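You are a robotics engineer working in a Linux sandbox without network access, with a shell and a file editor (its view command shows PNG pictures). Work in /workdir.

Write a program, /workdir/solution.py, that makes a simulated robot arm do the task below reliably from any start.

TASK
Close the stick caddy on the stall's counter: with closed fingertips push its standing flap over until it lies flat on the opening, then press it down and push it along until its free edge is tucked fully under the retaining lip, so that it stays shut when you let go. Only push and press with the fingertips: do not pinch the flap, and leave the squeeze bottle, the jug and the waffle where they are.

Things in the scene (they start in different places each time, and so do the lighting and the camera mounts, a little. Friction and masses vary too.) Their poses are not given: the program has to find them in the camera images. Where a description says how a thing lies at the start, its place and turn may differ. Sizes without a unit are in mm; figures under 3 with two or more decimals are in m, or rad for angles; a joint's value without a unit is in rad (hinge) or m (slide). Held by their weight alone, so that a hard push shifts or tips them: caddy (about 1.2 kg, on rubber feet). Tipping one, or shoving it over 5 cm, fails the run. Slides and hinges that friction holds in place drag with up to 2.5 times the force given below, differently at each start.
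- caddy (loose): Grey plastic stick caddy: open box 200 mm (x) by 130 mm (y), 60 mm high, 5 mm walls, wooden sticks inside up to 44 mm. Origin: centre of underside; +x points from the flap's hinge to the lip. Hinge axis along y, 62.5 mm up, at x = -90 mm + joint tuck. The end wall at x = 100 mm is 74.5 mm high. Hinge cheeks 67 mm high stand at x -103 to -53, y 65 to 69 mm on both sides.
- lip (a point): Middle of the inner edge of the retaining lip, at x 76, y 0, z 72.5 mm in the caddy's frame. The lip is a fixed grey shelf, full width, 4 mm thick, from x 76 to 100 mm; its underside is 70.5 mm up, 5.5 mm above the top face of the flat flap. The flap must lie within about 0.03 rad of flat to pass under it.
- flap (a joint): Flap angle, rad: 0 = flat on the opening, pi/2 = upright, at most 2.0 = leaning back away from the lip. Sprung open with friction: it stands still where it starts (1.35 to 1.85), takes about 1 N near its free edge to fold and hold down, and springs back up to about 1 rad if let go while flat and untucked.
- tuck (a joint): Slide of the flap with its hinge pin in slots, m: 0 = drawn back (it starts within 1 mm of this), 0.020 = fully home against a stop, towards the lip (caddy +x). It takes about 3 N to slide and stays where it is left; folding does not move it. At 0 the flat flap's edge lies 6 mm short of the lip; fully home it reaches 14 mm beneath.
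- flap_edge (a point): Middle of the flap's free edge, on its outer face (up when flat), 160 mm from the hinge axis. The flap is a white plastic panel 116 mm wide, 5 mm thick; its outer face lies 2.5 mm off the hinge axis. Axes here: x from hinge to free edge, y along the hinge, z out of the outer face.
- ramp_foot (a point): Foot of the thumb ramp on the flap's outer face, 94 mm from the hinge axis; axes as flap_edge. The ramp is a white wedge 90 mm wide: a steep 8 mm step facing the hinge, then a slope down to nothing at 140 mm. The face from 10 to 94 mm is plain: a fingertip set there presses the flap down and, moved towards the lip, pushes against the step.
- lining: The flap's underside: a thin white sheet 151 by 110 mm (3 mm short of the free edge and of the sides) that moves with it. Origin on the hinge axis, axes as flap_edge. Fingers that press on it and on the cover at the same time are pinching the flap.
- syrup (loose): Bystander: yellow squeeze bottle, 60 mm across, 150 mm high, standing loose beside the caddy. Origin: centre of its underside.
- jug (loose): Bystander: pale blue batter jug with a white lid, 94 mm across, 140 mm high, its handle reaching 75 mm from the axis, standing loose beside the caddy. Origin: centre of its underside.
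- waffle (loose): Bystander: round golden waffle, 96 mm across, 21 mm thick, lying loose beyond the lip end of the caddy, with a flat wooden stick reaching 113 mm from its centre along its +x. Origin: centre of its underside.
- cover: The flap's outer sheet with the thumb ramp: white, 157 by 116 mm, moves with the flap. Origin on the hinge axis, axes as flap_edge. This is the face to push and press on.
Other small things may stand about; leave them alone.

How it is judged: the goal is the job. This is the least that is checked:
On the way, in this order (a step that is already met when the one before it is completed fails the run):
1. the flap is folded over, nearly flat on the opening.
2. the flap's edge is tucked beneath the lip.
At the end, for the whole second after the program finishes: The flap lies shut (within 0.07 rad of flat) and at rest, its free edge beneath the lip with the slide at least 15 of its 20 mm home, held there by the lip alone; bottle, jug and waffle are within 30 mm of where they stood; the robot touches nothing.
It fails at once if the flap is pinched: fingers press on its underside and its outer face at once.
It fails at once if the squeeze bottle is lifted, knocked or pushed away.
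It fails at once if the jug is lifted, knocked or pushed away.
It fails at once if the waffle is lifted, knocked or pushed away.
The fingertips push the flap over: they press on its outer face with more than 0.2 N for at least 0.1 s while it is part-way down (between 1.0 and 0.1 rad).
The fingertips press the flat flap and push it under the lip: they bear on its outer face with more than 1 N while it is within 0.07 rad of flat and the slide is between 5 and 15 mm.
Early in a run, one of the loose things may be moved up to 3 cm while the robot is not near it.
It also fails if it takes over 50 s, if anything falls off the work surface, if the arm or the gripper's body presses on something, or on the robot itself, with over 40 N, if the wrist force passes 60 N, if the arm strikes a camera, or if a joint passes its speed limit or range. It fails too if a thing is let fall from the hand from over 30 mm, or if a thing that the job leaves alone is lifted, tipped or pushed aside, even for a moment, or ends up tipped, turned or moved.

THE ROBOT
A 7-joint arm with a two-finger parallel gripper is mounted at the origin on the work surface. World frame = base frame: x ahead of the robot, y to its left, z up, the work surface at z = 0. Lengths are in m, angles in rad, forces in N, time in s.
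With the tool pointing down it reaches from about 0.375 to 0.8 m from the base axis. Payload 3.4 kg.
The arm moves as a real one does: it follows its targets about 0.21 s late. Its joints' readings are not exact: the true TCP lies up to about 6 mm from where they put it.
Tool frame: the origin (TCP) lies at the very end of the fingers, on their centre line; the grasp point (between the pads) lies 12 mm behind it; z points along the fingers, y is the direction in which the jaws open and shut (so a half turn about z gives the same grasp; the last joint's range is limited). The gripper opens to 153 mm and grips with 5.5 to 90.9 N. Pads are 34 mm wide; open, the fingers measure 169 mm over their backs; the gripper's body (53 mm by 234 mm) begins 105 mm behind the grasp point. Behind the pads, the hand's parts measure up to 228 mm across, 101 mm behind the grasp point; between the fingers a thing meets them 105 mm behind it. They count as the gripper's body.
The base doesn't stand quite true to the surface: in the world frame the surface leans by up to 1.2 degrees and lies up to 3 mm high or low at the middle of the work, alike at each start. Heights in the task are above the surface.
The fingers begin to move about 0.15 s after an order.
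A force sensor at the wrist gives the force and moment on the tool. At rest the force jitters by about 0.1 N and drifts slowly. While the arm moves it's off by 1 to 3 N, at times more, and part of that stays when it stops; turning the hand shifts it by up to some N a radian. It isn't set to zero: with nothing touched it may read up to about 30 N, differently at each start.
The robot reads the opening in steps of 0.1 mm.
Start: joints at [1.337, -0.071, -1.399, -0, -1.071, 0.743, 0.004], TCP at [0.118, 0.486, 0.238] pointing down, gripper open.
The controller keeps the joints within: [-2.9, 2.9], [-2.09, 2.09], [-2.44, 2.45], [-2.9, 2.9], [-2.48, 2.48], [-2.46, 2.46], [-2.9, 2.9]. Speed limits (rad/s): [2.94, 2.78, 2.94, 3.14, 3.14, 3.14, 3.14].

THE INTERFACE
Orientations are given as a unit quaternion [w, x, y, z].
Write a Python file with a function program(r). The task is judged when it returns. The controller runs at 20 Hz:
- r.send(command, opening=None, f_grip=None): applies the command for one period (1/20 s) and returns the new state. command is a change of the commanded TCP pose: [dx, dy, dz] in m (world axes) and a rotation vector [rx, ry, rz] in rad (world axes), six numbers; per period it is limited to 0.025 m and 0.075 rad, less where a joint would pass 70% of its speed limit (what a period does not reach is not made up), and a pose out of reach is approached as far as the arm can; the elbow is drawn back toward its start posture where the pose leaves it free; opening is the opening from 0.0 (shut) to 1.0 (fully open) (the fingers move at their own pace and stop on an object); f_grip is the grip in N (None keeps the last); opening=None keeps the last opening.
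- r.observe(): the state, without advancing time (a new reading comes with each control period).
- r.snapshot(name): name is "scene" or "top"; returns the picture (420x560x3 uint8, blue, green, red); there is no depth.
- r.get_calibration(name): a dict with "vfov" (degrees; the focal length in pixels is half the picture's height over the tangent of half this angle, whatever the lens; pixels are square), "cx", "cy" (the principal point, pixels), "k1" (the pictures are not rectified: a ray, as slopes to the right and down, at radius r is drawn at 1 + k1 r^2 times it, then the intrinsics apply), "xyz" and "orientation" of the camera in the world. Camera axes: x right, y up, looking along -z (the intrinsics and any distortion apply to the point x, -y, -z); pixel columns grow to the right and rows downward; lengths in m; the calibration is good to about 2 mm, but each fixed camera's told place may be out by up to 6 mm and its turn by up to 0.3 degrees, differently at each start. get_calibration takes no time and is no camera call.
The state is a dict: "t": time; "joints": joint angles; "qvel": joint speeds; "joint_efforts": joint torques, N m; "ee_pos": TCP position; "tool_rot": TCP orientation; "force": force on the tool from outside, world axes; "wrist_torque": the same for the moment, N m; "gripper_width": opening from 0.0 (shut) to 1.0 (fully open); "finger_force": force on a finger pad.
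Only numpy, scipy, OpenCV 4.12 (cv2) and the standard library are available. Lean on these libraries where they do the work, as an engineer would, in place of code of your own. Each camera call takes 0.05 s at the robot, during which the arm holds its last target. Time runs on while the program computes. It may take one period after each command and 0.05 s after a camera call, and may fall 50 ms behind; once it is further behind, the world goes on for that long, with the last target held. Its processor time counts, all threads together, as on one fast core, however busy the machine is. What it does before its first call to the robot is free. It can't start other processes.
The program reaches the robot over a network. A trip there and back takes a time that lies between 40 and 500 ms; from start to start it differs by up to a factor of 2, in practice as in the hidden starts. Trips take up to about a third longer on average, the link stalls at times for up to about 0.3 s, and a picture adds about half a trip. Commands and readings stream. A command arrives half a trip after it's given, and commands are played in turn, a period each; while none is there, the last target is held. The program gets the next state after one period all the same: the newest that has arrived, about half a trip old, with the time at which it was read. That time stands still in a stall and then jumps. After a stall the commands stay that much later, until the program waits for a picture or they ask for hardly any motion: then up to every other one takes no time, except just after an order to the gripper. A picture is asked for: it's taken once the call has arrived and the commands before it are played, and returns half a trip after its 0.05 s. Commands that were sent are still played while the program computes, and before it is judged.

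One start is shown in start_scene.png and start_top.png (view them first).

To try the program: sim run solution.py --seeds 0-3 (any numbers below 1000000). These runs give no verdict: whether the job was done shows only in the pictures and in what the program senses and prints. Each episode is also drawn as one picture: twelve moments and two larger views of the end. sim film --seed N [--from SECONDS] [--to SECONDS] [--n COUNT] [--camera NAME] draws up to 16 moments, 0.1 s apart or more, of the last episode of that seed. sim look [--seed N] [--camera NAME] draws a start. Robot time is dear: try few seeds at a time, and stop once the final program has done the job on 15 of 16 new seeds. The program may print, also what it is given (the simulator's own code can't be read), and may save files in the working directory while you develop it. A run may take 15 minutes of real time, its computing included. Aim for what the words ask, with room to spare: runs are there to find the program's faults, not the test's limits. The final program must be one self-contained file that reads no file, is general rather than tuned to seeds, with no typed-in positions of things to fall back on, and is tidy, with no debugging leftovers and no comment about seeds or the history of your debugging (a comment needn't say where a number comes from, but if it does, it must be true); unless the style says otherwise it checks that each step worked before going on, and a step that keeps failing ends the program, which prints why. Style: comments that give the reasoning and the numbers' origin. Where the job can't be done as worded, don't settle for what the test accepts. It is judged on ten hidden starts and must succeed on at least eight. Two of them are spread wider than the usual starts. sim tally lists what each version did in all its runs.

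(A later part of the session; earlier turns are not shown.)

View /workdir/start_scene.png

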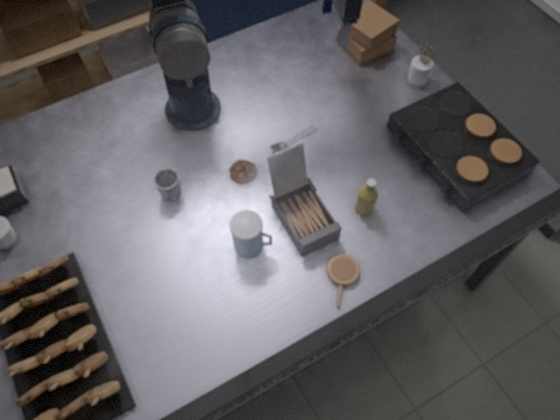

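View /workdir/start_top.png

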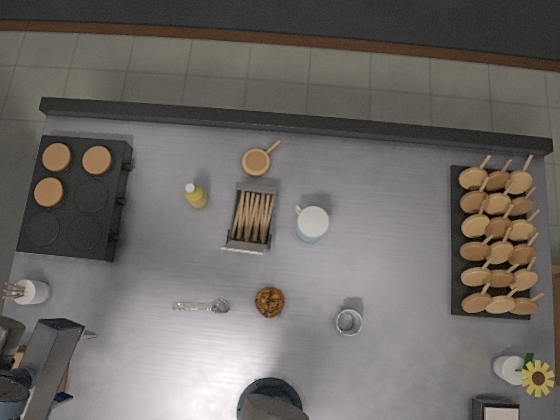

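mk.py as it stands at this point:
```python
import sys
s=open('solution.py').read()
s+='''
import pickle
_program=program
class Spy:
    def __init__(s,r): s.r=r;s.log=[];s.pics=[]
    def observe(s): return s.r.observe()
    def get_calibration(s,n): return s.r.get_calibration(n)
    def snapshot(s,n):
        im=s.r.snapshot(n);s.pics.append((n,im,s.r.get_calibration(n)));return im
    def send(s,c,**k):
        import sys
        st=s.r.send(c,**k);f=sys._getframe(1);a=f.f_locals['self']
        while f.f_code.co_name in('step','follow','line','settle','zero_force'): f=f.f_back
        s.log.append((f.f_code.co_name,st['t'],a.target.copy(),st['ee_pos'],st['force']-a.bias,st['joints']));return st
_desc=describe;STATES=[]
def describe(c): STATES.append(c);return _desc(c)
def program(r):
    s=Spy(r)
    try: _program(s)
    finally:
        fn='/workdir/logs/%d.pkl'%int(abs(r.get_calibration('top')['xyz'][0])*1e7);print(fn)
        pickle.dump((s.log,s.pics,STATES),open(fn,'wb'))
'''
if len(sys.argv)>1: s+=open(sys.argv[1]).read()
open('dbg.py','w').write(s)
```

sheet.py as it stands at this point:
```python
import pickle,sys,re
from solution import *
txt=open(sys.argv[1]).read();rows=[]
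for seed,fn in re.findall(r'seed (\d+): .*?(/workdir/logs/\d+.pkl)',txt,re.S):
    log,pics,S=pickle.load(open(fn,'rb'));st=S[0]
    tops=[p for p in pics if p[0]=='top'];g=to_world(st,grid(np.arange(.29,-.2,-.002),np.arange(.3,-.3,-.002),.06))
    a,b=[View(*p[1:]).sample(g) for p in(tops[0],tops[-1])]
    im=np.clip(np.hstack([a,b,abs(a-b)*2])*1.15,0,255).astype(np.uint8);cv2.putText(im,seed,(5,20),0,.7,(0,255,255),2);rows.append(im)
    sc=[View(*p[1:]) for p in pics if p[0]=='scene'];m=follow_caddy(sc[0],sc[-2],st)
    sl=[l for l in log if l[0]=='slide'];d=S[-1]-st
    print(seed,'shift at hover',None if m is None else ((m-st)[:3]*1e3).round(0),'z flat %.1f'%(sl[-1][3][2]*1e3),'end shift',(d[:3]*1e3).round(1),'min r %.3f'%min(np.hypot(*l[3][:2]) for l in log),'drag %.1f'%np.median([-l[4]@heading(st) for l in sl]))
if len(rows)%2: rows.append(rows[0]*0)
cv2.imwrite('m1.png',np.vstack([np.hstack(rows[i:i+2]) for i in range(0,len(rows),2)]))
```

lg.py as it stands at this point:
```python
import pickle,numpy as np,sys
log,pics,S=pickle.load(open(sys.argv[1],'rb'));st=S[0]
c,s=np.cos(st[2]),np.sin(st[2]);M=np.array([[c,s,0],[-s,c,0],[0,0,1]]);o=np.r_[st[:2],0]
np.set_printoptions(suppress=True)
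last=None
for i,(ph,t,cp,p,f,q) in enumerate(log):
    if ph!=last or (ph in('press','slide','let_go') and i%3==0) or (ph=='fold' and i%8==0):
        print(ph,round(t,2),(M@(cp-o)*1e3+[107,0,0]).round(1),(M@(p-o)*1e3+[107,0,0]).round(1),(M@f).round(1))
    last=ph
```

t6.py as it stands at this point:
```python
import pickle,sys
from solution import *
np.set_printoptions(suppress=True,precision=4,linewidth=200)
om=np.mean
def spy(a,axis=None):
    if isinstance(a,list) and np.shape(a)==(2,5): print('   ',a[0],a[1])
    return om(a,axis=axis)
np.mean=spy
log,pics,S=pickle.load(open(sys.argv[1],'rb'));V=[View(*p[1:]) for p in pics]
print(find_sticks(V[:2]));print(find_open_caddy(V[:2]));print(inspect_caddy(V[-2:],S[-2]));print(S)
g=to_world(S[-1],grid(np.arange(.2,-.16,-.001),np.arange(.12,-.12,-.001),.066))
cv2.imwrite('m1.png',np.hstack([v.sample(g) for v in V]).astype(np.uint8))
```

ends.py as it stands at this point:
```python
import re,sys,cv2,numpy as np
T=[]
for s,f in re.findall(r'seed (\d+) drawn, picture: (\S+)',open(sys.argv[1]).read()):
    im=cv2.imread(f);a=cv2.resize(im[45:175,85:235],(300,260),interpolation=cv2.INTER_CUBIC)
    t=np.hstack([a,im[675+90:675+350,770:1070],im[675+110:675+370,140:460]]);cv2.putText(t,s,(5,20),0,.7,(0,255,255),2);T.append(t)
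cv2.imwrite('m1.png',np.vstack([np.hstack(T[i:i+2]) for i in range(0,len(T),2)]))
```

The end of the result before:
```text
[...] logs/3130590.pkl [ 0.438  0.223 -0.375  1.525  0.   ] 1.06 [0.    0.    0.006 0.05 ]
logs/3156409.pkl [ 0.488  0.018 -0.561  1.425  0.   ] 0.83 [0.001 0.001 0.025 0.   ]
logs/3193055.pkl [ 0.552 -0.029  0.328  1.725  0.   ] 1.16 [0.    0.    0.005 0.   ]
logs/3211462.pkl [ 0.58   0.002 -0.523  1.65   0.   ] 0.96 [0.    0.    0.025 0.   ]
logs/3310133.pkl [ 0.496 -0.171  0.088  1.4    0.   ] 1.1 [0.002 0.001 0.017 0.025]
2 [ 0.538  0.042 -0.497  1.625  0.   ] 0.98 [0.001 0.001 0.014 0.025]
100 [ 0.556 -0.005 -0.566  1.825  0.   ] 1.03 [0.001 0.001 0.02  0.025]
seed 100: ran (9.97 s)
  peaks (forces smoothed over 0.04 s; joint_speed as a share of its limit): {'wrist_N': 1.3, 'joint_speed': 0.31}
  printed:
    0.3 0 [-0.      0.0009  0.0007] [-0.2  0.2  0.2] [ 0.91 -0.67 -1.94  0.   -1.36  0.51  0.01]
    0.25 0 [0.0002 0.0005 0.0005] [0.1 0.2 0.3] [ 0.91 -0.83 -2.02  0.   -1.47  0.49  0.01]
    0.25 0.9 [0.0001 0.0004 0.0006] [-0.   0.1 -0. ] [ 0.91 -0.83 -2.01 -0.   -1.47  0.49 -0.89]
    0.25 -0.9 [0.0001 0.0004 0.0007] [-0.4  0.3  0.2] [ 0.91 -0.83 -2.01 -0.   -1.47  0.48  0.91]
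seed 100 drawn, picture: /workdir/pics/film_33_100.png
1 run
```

```bash
cd /workdir; python3 mk.py; sim run dbg.py --seeds 100,107 | tee o2.txt | grep -v drawn; python3 sheet.py o2.txt; python3 -c "
import cv2;cv2.imwrite('m2.png',cv2.imread('m1.png'))"; F=$(grep -o '/workdir/logs.*pkl' o2.txt | tail -1); python3 lg.py $F | tail -42; python3 t6.py $F
```

View /workdir/m1.png

View /workdir/m2.png

```text
seed 100: ran (23.72 s, 1.76 s of it while the program computed)
  peaks (forces smoothed over 0.04 s; joint_speed as a share of its limit): {'wrist_N': 25.33, 'joint_speed': 0.23}
  printed:
    caddy at (0.557, -0.006) m, yaw -0.57, flap 1.80 rad, tuck 0.000 m
    slid 19.6 mm, ending at 8.6 N, at the expected stop
    caddy at (0.555, -0.005) m, yaw -0.55, flap 0.03 rad, tuck 0.017 m
    done: the flap is shut and tucked under the lip
    /workdir/logs/3208201.pkl
seed 107: ran (24.53 s, 1.94 s of it while the program computed)
  peaks (forces smoothed over 0.04 s; joint_speed as a share of its limit): {'wrist_N': 27.74, 'joint_speed': 0.3}
  printed:
    caddy at (0.514, -0.023) m, yaw 0.27, flap 1.57 rad, tuck 0.000 m
    slid 20.1 mm, ending at 10.2 N, at the expected stop
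    caddy at (0.517, -0.022) m, yaw 0.28, flap 0.03 rad, tuck 0.015 m
    done: the flap is shut and tucked under the lip
    /workdir/logs/3152956.pkl
2 run
100 shift at hover [0. 0. 0.] z flat 57.4 end shift [-1.9  1.6 19.3] min r 0.412 drag 6.3
107 shift at hover [0. 0. 0.] z flat 56.3 end shift [2.1 0.6 9.7] min r 0.346 drag 7.8
press 13.83 [68.1  0.  54.9] [68.4  0.3 57.7] [ 2.1 -0.1  3.8]
press 13.98 [68.1  0.  54. ] [68.5  0.3 57.1] [ 0.7  0.4 10.9]
press 14.13 [68.1  0.  53.8] [68.5  0.3 56.6] [-0.4  0.3 16.8]
press 14.28 [68.1  0.  53.8] [68.5  0.3 56.3] [-1.2  0.9 19.6]
slide 14.43 [68.5  0.  53.8] [68.6  0.3 56.2] [-1.6  0.7 20.6]
slide 14.58 [69.7  0.  53.8] [68.6  0.3 56.2] [-1.9  1.1 22.1]
slide 14.73 [70.9  0.  53.9] [68.6  0.3 55.8] [-4.   1.5 25.8]
slide 14.88 [72.1  0.  54.1] [68.7  0.3 55.8] [-6.3  1.7 26.2]
slide 15.03 [73.3  0.  54.3] [68.8  0.3 55.7] [-7.7  1.5 26.6]
slide 15.18 [74.5  0.  54.5] [69.9  0.3 55.8] [-7.8  1.1 25.5]
slide 15.33 [75.7  0.  54.6] [71.   0.3 55.8] [-7.8  1.  24.4]
slide 15.48 [76.9  0.  54.7] [72.1  0.3 55.9] [-8.   0.8 24.2]
slide 15.63 [78.1  0.  54.9] [73.2  0.4 56. ] [-7.6  0.9 23. ]
slide 15.78 [79.3  0.  54.9] [74.4  0.4 56. ] [-7.7  1.1 22.4]
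slide 15.93 [80.5  0.  55. ] [75.5  0.4 56.1] [-7.7  1.3 22.6]
slide 16.08 [81.7  0.  55.1] [76.7  0.4 56.1] [-8.1  0.6 22. ]
slide 16.23 [82.9  0.  55.1] [77.9  0.4 56.2] [-8.1  0.5 21.6]
slide 16.38 [84.1  0.  55.2] [79.   0.4 56.2] [-8.1  1.  21.7]
slide 16.53 [85.3 -0.  55.2] [80.2  0.4 56.3] [-7.7  0.9 21.3]
slide 16.68 [86.5 -0.  55.3] [81.4  0.4 56.3] [-7.9  0.9 21.2]
slide 16.83 [87.7 -0.  55.3] [82.6  0.4 56.3] [-7.9  0.9 20.9]
slide 16.98 [88.9 -0.  55.3] [83.8  0.4 56.3] [-7.9  0.9 20.8]
slide 17.13 [89.9 -0.  55.4] [84.9  0.4 56.3] [-7.6  1.  21.3]
slide 17.28 [90.5 -0.  55.4] [86.1  0.4 56.4] [-7.9  1.3 20.8]
slide 17.43 [91.1 -0.  55.4] [86.9  0.4 56.4] [-7.9  1.3 20.8]
slide 17.58 [91.7 -0.  55.4] [87.6  0.4 56.4] [-7.7  1.  20.7]
slide 17.73 [92.3 -0.  55.5] [88.2  0.4 56.5] [-8.   1.  20.8]
slide 17.88 [92.9 -0.  55.5] [88.6  0.5 56.4] [-8.9  0.7 20.7]
slide 18.03 [93.5 -0.  55.5] [88.6  0.5 56.4] [-9.8  0.7 21.3]
let_go 18.13 [93.6  0.  55.8] [88.7  0.5 56.4] [-10.5   0.6  21.7]
let_go 18.18 [93.4 -0.  56.5] [88.7  0.5 56.3] [-11.    0.5  21.7]
let_go 18.33 [92.   0.  60.7] [88.6  0.5 56.4] [-11.4   0.5  19.6]
let_go 18.48 [90.3 -0.  65.4] [88.6  0.6 57.4] [-6.9 -0.2  6.9]
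let_go 18.63 [89.6 -0.  67.5] [89.9  0.2 60.9] [-1.2 -0.1  0. ]
let_go 18.78 [85.4  0.  71.7] [90.6  0.3 65.8] [-0.  -0.2  0. ]
let_go 18.93 [73.8 -0.  83.3] [88.8  0.4 69.4] [ 1.1 -0.9 -0.1]
let_go 19.08 [57.7  0.  99.4] [81.2  0.4 76.5] [ 0.6 -0.3 -0.2]
let_go 19.23 [ 40.8  -0.  116.3] [68.4  0.4 89.4] [ 1.  -0.9 -1.1]
let_go 19.38 [ 27.3  -0.  129.8] [ 53.1   0.2 105.6] [ 1.7 -0.3  0.1]
let_go 19.53 [ 20.5   0.  136.7] [ 38.3  -0.  121.2] [-0.3  0.5  0.4]
rise 19.63 [ 20.   -0.  138.2] [ 30.6  -0.1 129.3] [-0.9 -0.2  0.4]
swing 20.53 [ 20.3   0.7 280. ] [ 22.8  -0.5 261.3] [-0.6 -0.4  0.2]
[ 0.51   -0.02    0.2793  1.5708  0.    ]
    [ 0.5098 -0.0228  0.2632  1.575   0.    ] [ 0.5192 -0.0227  0.2861  1.575   0.    ]
[ 0.5145 -0.0228  0.2747  1.575   0.    ]
    [ 0.5121 -0.0223  0.2839  0.03    0.015 ] [ 0.5211 -0.022   0.2848  0.03    0.015 ]
[ 0.5166 -0.0222  0.2844  0.03    0.015 ]
[array([ 0.5145, -0.0228,  0.2747,  1.575 ,  0.    ]), array([ 0.5166, -0.0222,  0.2844,  0.03  ,  0.015 ])]
```

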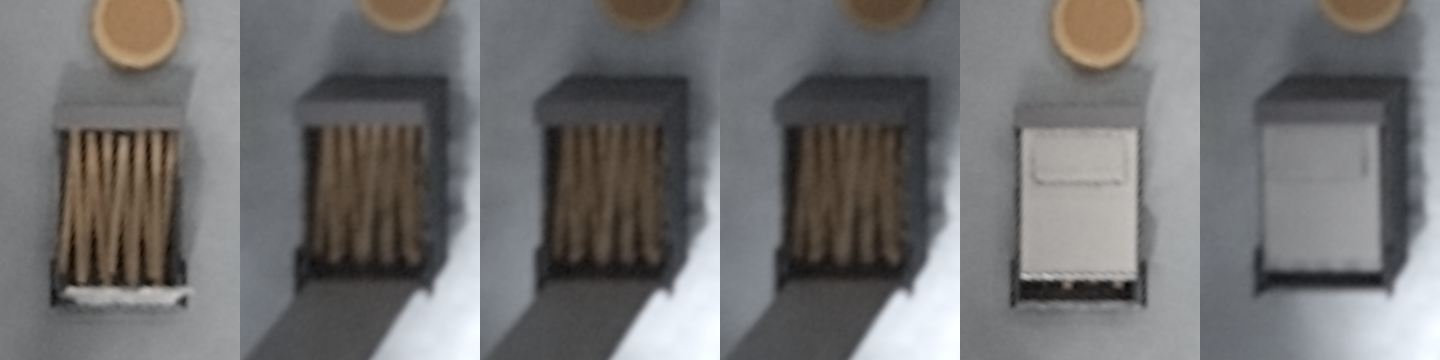

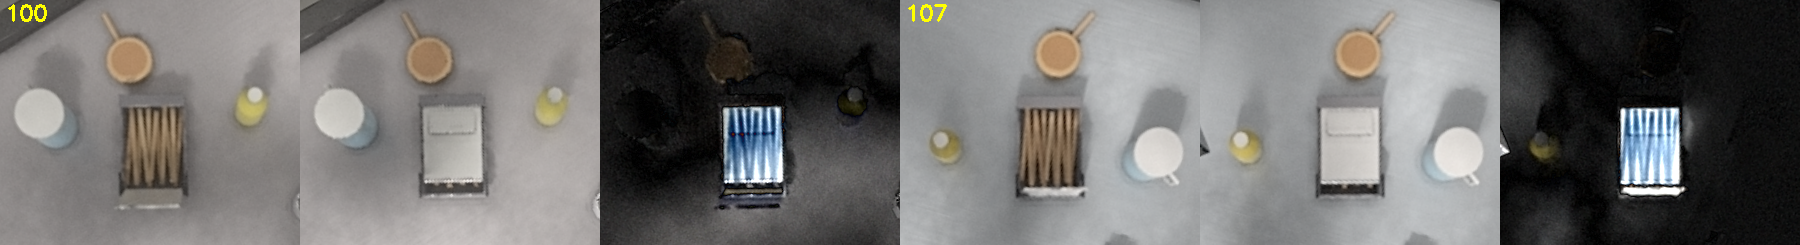

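```bash
cd /workdir; sim run solution.py --seeds 200-207 | tee f2.txt | grep -v drawn; python3 ends.py f2.txt
```

View /workdir/m1.png

```text
seed 200: ran (23.57 s, 1.74 s of it while the program computed)
  peaks (forces smoothed over 0.04 s; joint_speed as a share of its limit): {'wrist_N': 26.67, 'joint_speed': 0.24}
  printed:
    caddy at (0.509, 0.121) m, yaw -0.40, flap 1.65 rad, tuck 0.000 m
    slid 19.5 mm, ending at 9.1 N, at the expected stop
    caddy at (0.509, 0.123) m, yaw -0.38, flap 0.03 rad, tuck 0.020 m
    done: the flap is shut and tucked under the lip
seed 201: ran (24.35 s, 1.8 s of it while the program computed)
  peaks (forces smoothed over 0.04 s; joint_speed as a share of its limit): {'wrist_N': 27.21, 'joint_speed': 0.28}
  printed:
    caddy at (0.548, 0.028) m, yaw 0.11, flap 1.70 rad, tuck 0.000 m
    slid 19.7 mm, ending at 9.6 N, at the expected stop
    caddy at (0.548, 0.030) m, yaw 0.11, flap 0.03 rad, tuck 0.020 m
    done: the flap is shut and tucked under the lip
seed 202: ran (23.91 s, 1.88 s of it while the program computed)
  peaks (forces smoothed over 0.04 s; joint_speed as a share of its limit): {'wrist_N': 25.76, 'joint_speed': 0.28}
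  printed:
    caddy at (0.593, 0.026) m, yaw 0.22, flap 1.50 rad, tuck 0.000 m
    slid 19.7 mm, ending at 7.7 N, at the expected stop
    caddy at (0.594, 0.029) m, yaw 0.23, flap 0.03 rad, tuck 0.020 m
    done: the flap is shut and tucked under the lip
seed 203: ran (24.01 s, 1.7 s of it while the program computed)
  peaks (forces smoothed over 0.04 s; joint_speed as a share of its limit): {'wrist_N': 26.32, 'joint_speed': 0.27}
  printed:
    caddy at (0.523, -0.062) m, yaw -0.32, flap 1.50 rad, tuck 0.000 m
    slid 19.3 mm, ending at 7.4 N, at the expected stop
    caddy at (0.523, -0.062) m, yaw -0.32, flap 0.03 rad, tuck 0.019 m
    done: the flap is shut and tucked under the lip
seed 204: ran (23.22 s, 1.77 s of it while the program computed)
  peaks (forces smoothed over 0.04 s; joint_speed as a share of its limit): {'wrist_N': 24.08, 'joint_speed': 0.22}
  printed:
    caddy at (0.580, 0.122) m, yaw -0.34, flap 1.35 rad, tuck 0.000 m
    slid 19.8 mm, ending at 5.7 N, at the expected stop
    caddy at (0.580, 0.123) m, yaw -0.33, flap 0.03 rad, tuck 0.019 m
    done: the flap is shut and tucked under the lip
seed 205: ran (23.97 s, 1.57 s of it while the program computed)
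  peaks (forces smoothed over 0.04 s; joint_speed as a share of its limit): {'wrist_N': 25.81, 'joint_speed': 0.27}
  printed:
    caddy at (0.552, -0.075) m, yaw -0.38, flap 1.57 rad, tuck 0.000 m
    slid 20.0 mm, ending at 6.4 N, at the expected stop
    caddy at (0.554, -0.076) m, yaw -0.37, flap 0.03 rad, tuck 0.017 m
    done: the flap is shut and tucked under the lip
seed 206: ran (23.25 s, 1.68 s of it while the program computed)
  peaks (forces smoothed over 0.04 s; joint_speed as a share of its limit): {'wrist_N': 24.94, 'joint_speed': 0.25}
  printed:
    caddy at (0.562, 0.027) m, yaw -0.22, flap 1.80 rad, tuck 0.000 m
    slid 20.0 mm, ending at 6.1 N, at the expected stop
    caddy at (0.560, 0.029) m, yaw -0.21, flap 0.03 rad, tuck 0.019 m
    done: the flap is shut and tucked under the lip
seed 207: ran (24.14 s, 1.74 s of it while the program computed)
  peaks (forces smoothed over 0.04 s; joint_speed as a share of its limit): {'wrist_N': 28.87, 'joint_speed': 0.29}
  printed:
    caddy at (0.546, -0.010) m, yaw 0.09, flap 1.77 rad, tuck 0.000 m
    slid 19.6 mm, ending at 10.2 N, at the expected stop
    caddy at (0.545, -0.009) m, yaw 0.09, flap 0.03 rad, tuck 0.020 m
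    done: the flap is shut and tucked under the lip
8 run
```

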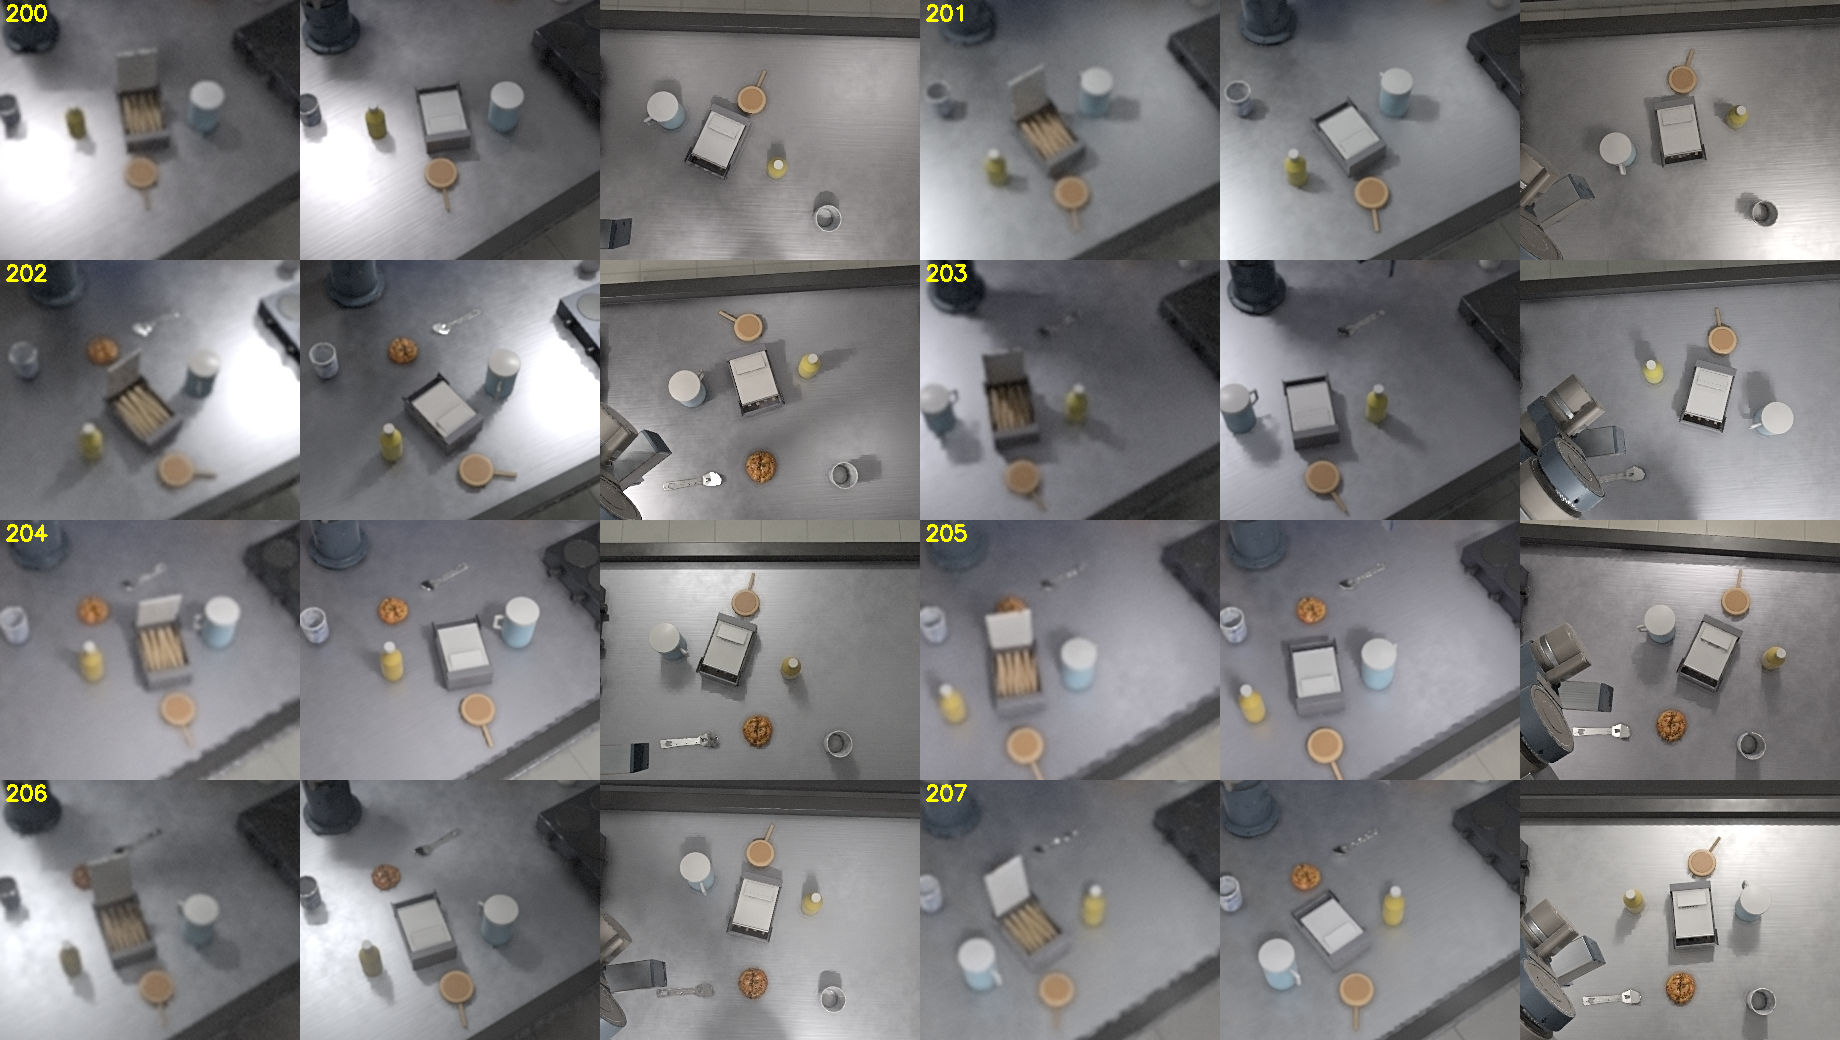

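```bash
cd /workdir; sim run solution.py --seeds 208-215 | tee f3.txt | grep -v drawn; python3 ends.py f3.txt; sim tally
```

View /workdir/m1.png

```text
seed 208: ran (22.93 s, 1.59 s of it while the program computed)
  peaks (forces smoothed over 0.04 s; joint_speed as a share of its limit): {'wrist_N': 25.73, 'joint_speed': 0.24}
  printed:
    caddy at (0.535, 0.160) m, yaw 0.06, flap 1.82 rad, tuck 0.000 m
    slid 19.3 mm, ending at 6.8 N, at the expected stop
    caddy at (0.534, 0.159) m, yaw 0.05, flap 0.03 rad, tuck 0.021 m
    done: the flap is shut and tucked under the lip
seed 209: ran (24.26 s, 1.78 s of it while the program computed)
  peaks (forces smoothed over 0.04 s; joint_speed as a share of its limit): {'wrist_N': 27.26, 'joint_speed': 0.24}
  printed:
    caddy at (0.542, -0.048) m, yaw -0.59, flap 1.42 rad, tuck 0.000 m
    slid 19.4 mm, ending at 9.4 N, at the expected stop
    caddy at (0.541, -0.047) m, yaw -0.59, flap 0.03 rad, tuck 0.019 m
    done: the flap is shut and tucked under the lip
seed 210: ran (24.32 s, 1.95 s of it while the program computed)
  peaks (forces smoothed over 0.04 s; joint_speed as a share of its limit): {'wrist_N': 25.89, 'joint_speed': 0.29}
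  printed:
    caddy at (0.563, -0.036) m, yaw 0.14, flap 1.37 rad, tuck 0.000 m
    slid 19.5 mm, ending at 5.7 N, at the expected stop
    caddy at (0.563, -0.035) m, yaw 0.14, flap 0.03 rad, tuck 0.020 m
    done: the flap is shut and tucked under the lip
seed 211: ran (24.81 s, 1.95 s of it while the program computed)
  peaks (forces smoothed over 0.04 s; joint_speed as a share of its limit): {'wrist_N': 27.05, 'joint_speed': 0.3}
  printed:
    caddy at (0.566, -0.115) m, yaw 0.16, flap 1.50 rad, tuck 0.000 m
    slid 19.2 mm, ending at 9.0 N, at the expected stop
    caddy at (0.566, -0.117) m, yaw 0.17, flap 0.03 rad, tuck 0.018 m
    done: the flap is shut and tucked under the lip
seed 212: ran (24.77 s, 2.03 s of it while the program computed)
  peaks (forces smoothed over 0.04 s; joint_speed as a share of its limit): {'wrist_N': 27.56, 'joint_speed': 0.31}
  printed:
    caddy at (0.511, -0.072) m, yaw 0.34, flap 1.45 rad, tuck 0.000 m
    slid 19.9 mm, ending at 6.3 N, at the expected stop
    caddy at (0.511, -0.070) m, yaw 0.34, flap 0.03 rad, tuck 0.020 m
    done: the flap is shut and tucked under the lip
seed 213: ran (23.37 s, 1.79 s of it while the program computed)
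  peaks (forces smoothed over 0.04 s; joint_speed as a share of its limit): {'wrist_N': 27.03, 'joint_speed': 0.23}
  printed:
    caddy at (0.519, 0.167) m, yaw -0.12, flap 1.55 rad, tuck 0.000 m
    slid 19.2 mm, ending at 8.4 N, at the expected stop
    caddy at (0.518, 0.167) m, yaw -0.12, flap 0.03 rad, tuck 0.019 m
    done: the flap is shut and tucked under the lip
seed 214: ran (24.56 s, 1.94 s of it while the program computed)
  peaks (forces smoothed over 0.04 s; joint_speed as a share of its limit): {'wrist_N': 29.28, 'joint_speed': 0.28}
  printed:
    caddy at (0.605, 0.042) m, yaw 0.48, flap 1.60 rad, tuck 0.000 m
    slid 19.3 mm, ending at 10.3 N, at the expected stop
    caddy at (0.606, 0.040) m, yaw 0.48, flap 0.03 rad, tuck 0.021 m
    done: the flap is shut and tucked under the lip
seed 215: ran (25.89 s, 2.08 s of it while the program computed)
  peaks (forces smoothed over 0.04 s; joint_speed as a share of its limit): {'wrist_N': 25.77, 'joint_speed': 0.3}
  printed:
    caddy at (0.547, -0.206) m, yaw 0.42, flap 1.62 rad, tuck 0.000 m
    slid 20.0 mm, ending at 7.2 N, at the expected stop
    caddy at (0.546, -0.206) m, yaw 0.42, flap 0.03 rad, tuck 0.020 m
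    done: the flap is shut and tucked under the lip
8 run
version 1, cap.py: 9 runs, on seeds 0-7,100; peak wrist force 0 N, highest fall 0 mm, largest shift of a thing to be left alone 0 mm
version 2, ex1.py: 1 runs, on seeds 7; peak wrist force 1 N, highest fall 0 mm, largest shift of a thing to be left alone 0 mm
version 3, ex2.py: 1 runs, on seeds 2; peak wrist force 15 N, highest fall 0 mm, largest shift of a thing to be left alone 0 mm
version 4, dbg.py: 2 runs, on seeds 0-1; peak wrist force 26 N, highest fall 0 mm, largest shift of a thing to be left alone 0 mm
version 5, dbg.py: 8 runs, on seeds 3-10; peak wrist force 29 N, highest fall 0 mm, largest shift of a thing to be left alone 0 mm
version 6, dbg.py: 1 runs, on seeds 11; peak wrist force 27 N, highest fall 0 mm, largest shift of a thing to be left alone 0 mm
version 7, dbg.py: 1 runs, on seeds 12; peak wrist force 30 N, highest fall 0 mm, largest shift of a thing to be left alone 0 mm
version 8, dbg.py: 1 runs, on seeds 12; peak wrist force 27 N, highest fall 0 mm, largest shift of a thing to be left alone 0 mm
version 9, solution.py: 8 runs, on seeds 100-107; peak wrist force 63 N, highest fall 0 mm, largest shift of a thing to be left alone 0 mm
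version 10, ex3.py: 1 runs, on seeds 100; peak wrist force 1 N, highest fall 0 mm, largest shift of a thing to be left alone 0 mm
version 11, dbg.py: 2 runs, on seeds 100,107; peak wrist force 28 N, highest fall 0 mm, largest shift of a thing to be left alone 0 mm
version 12, solution.py as it stands: 16 runs, on seeds 200-215; peak wrist force 29 N, highest fall 0 mm, largest shift of a thing to be left alone 0 mm
```

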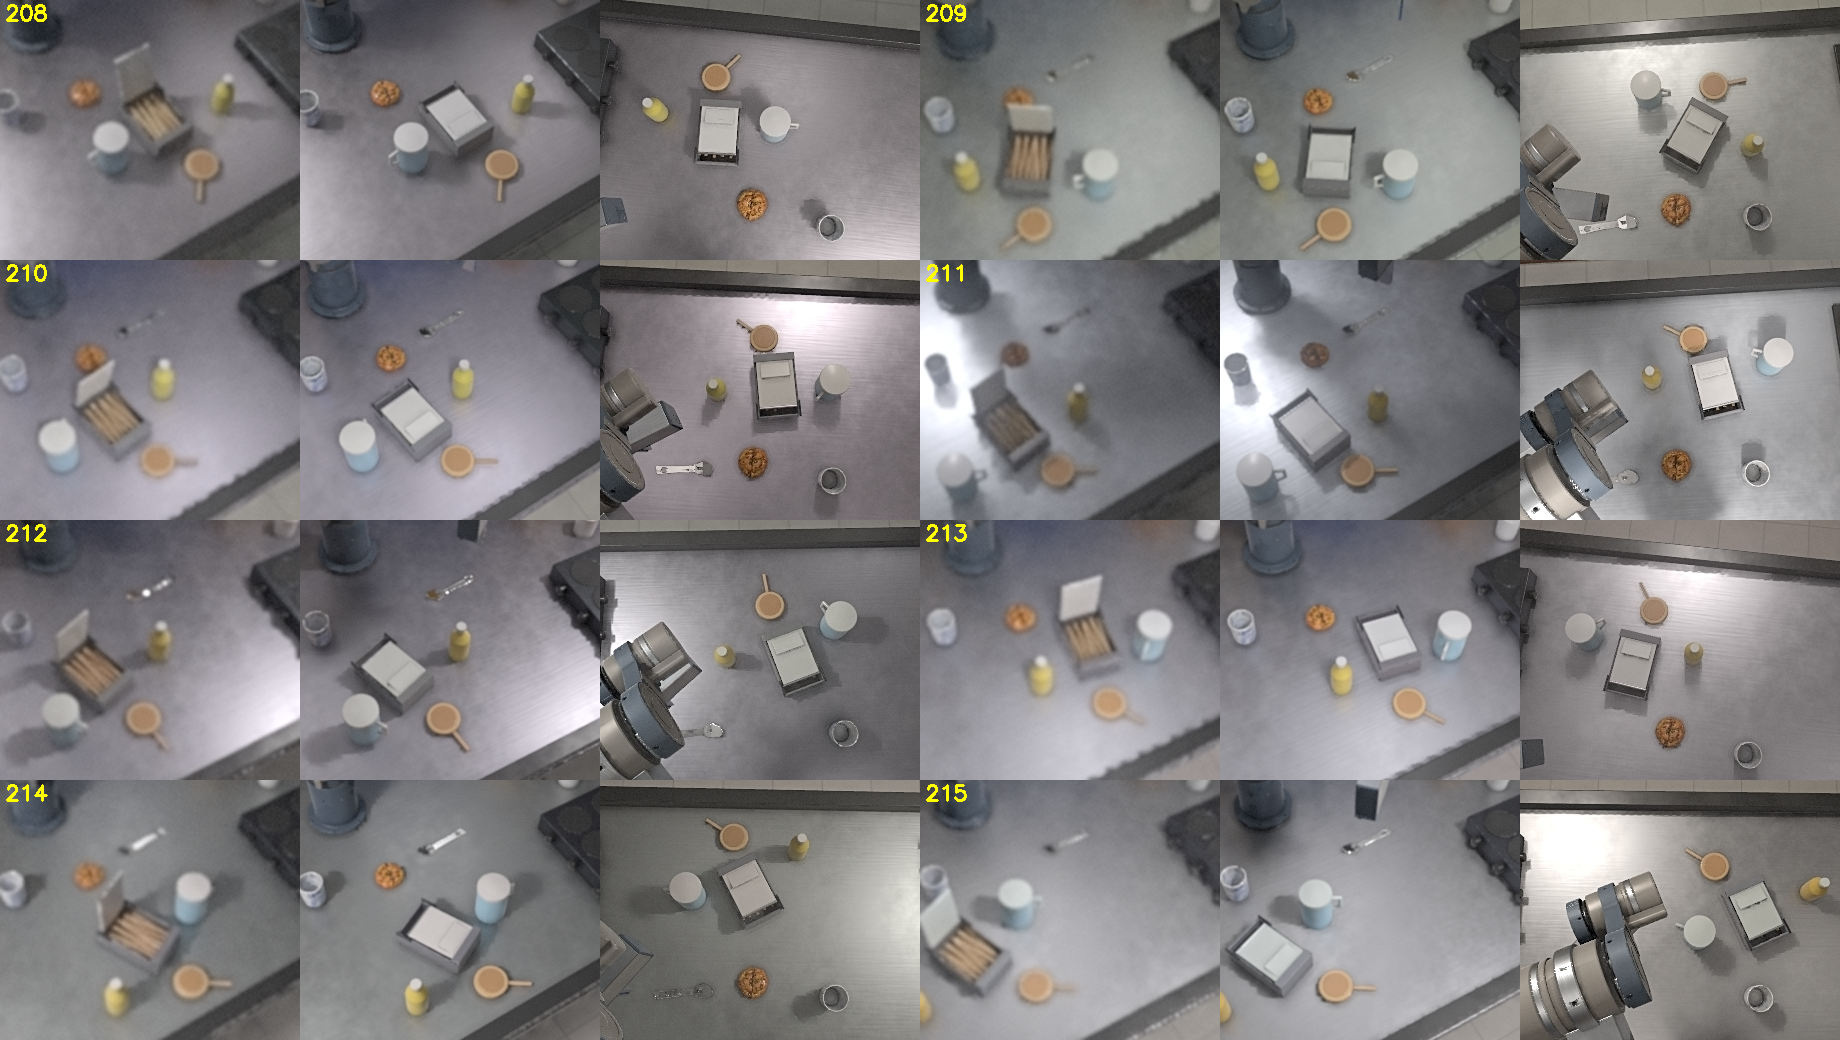

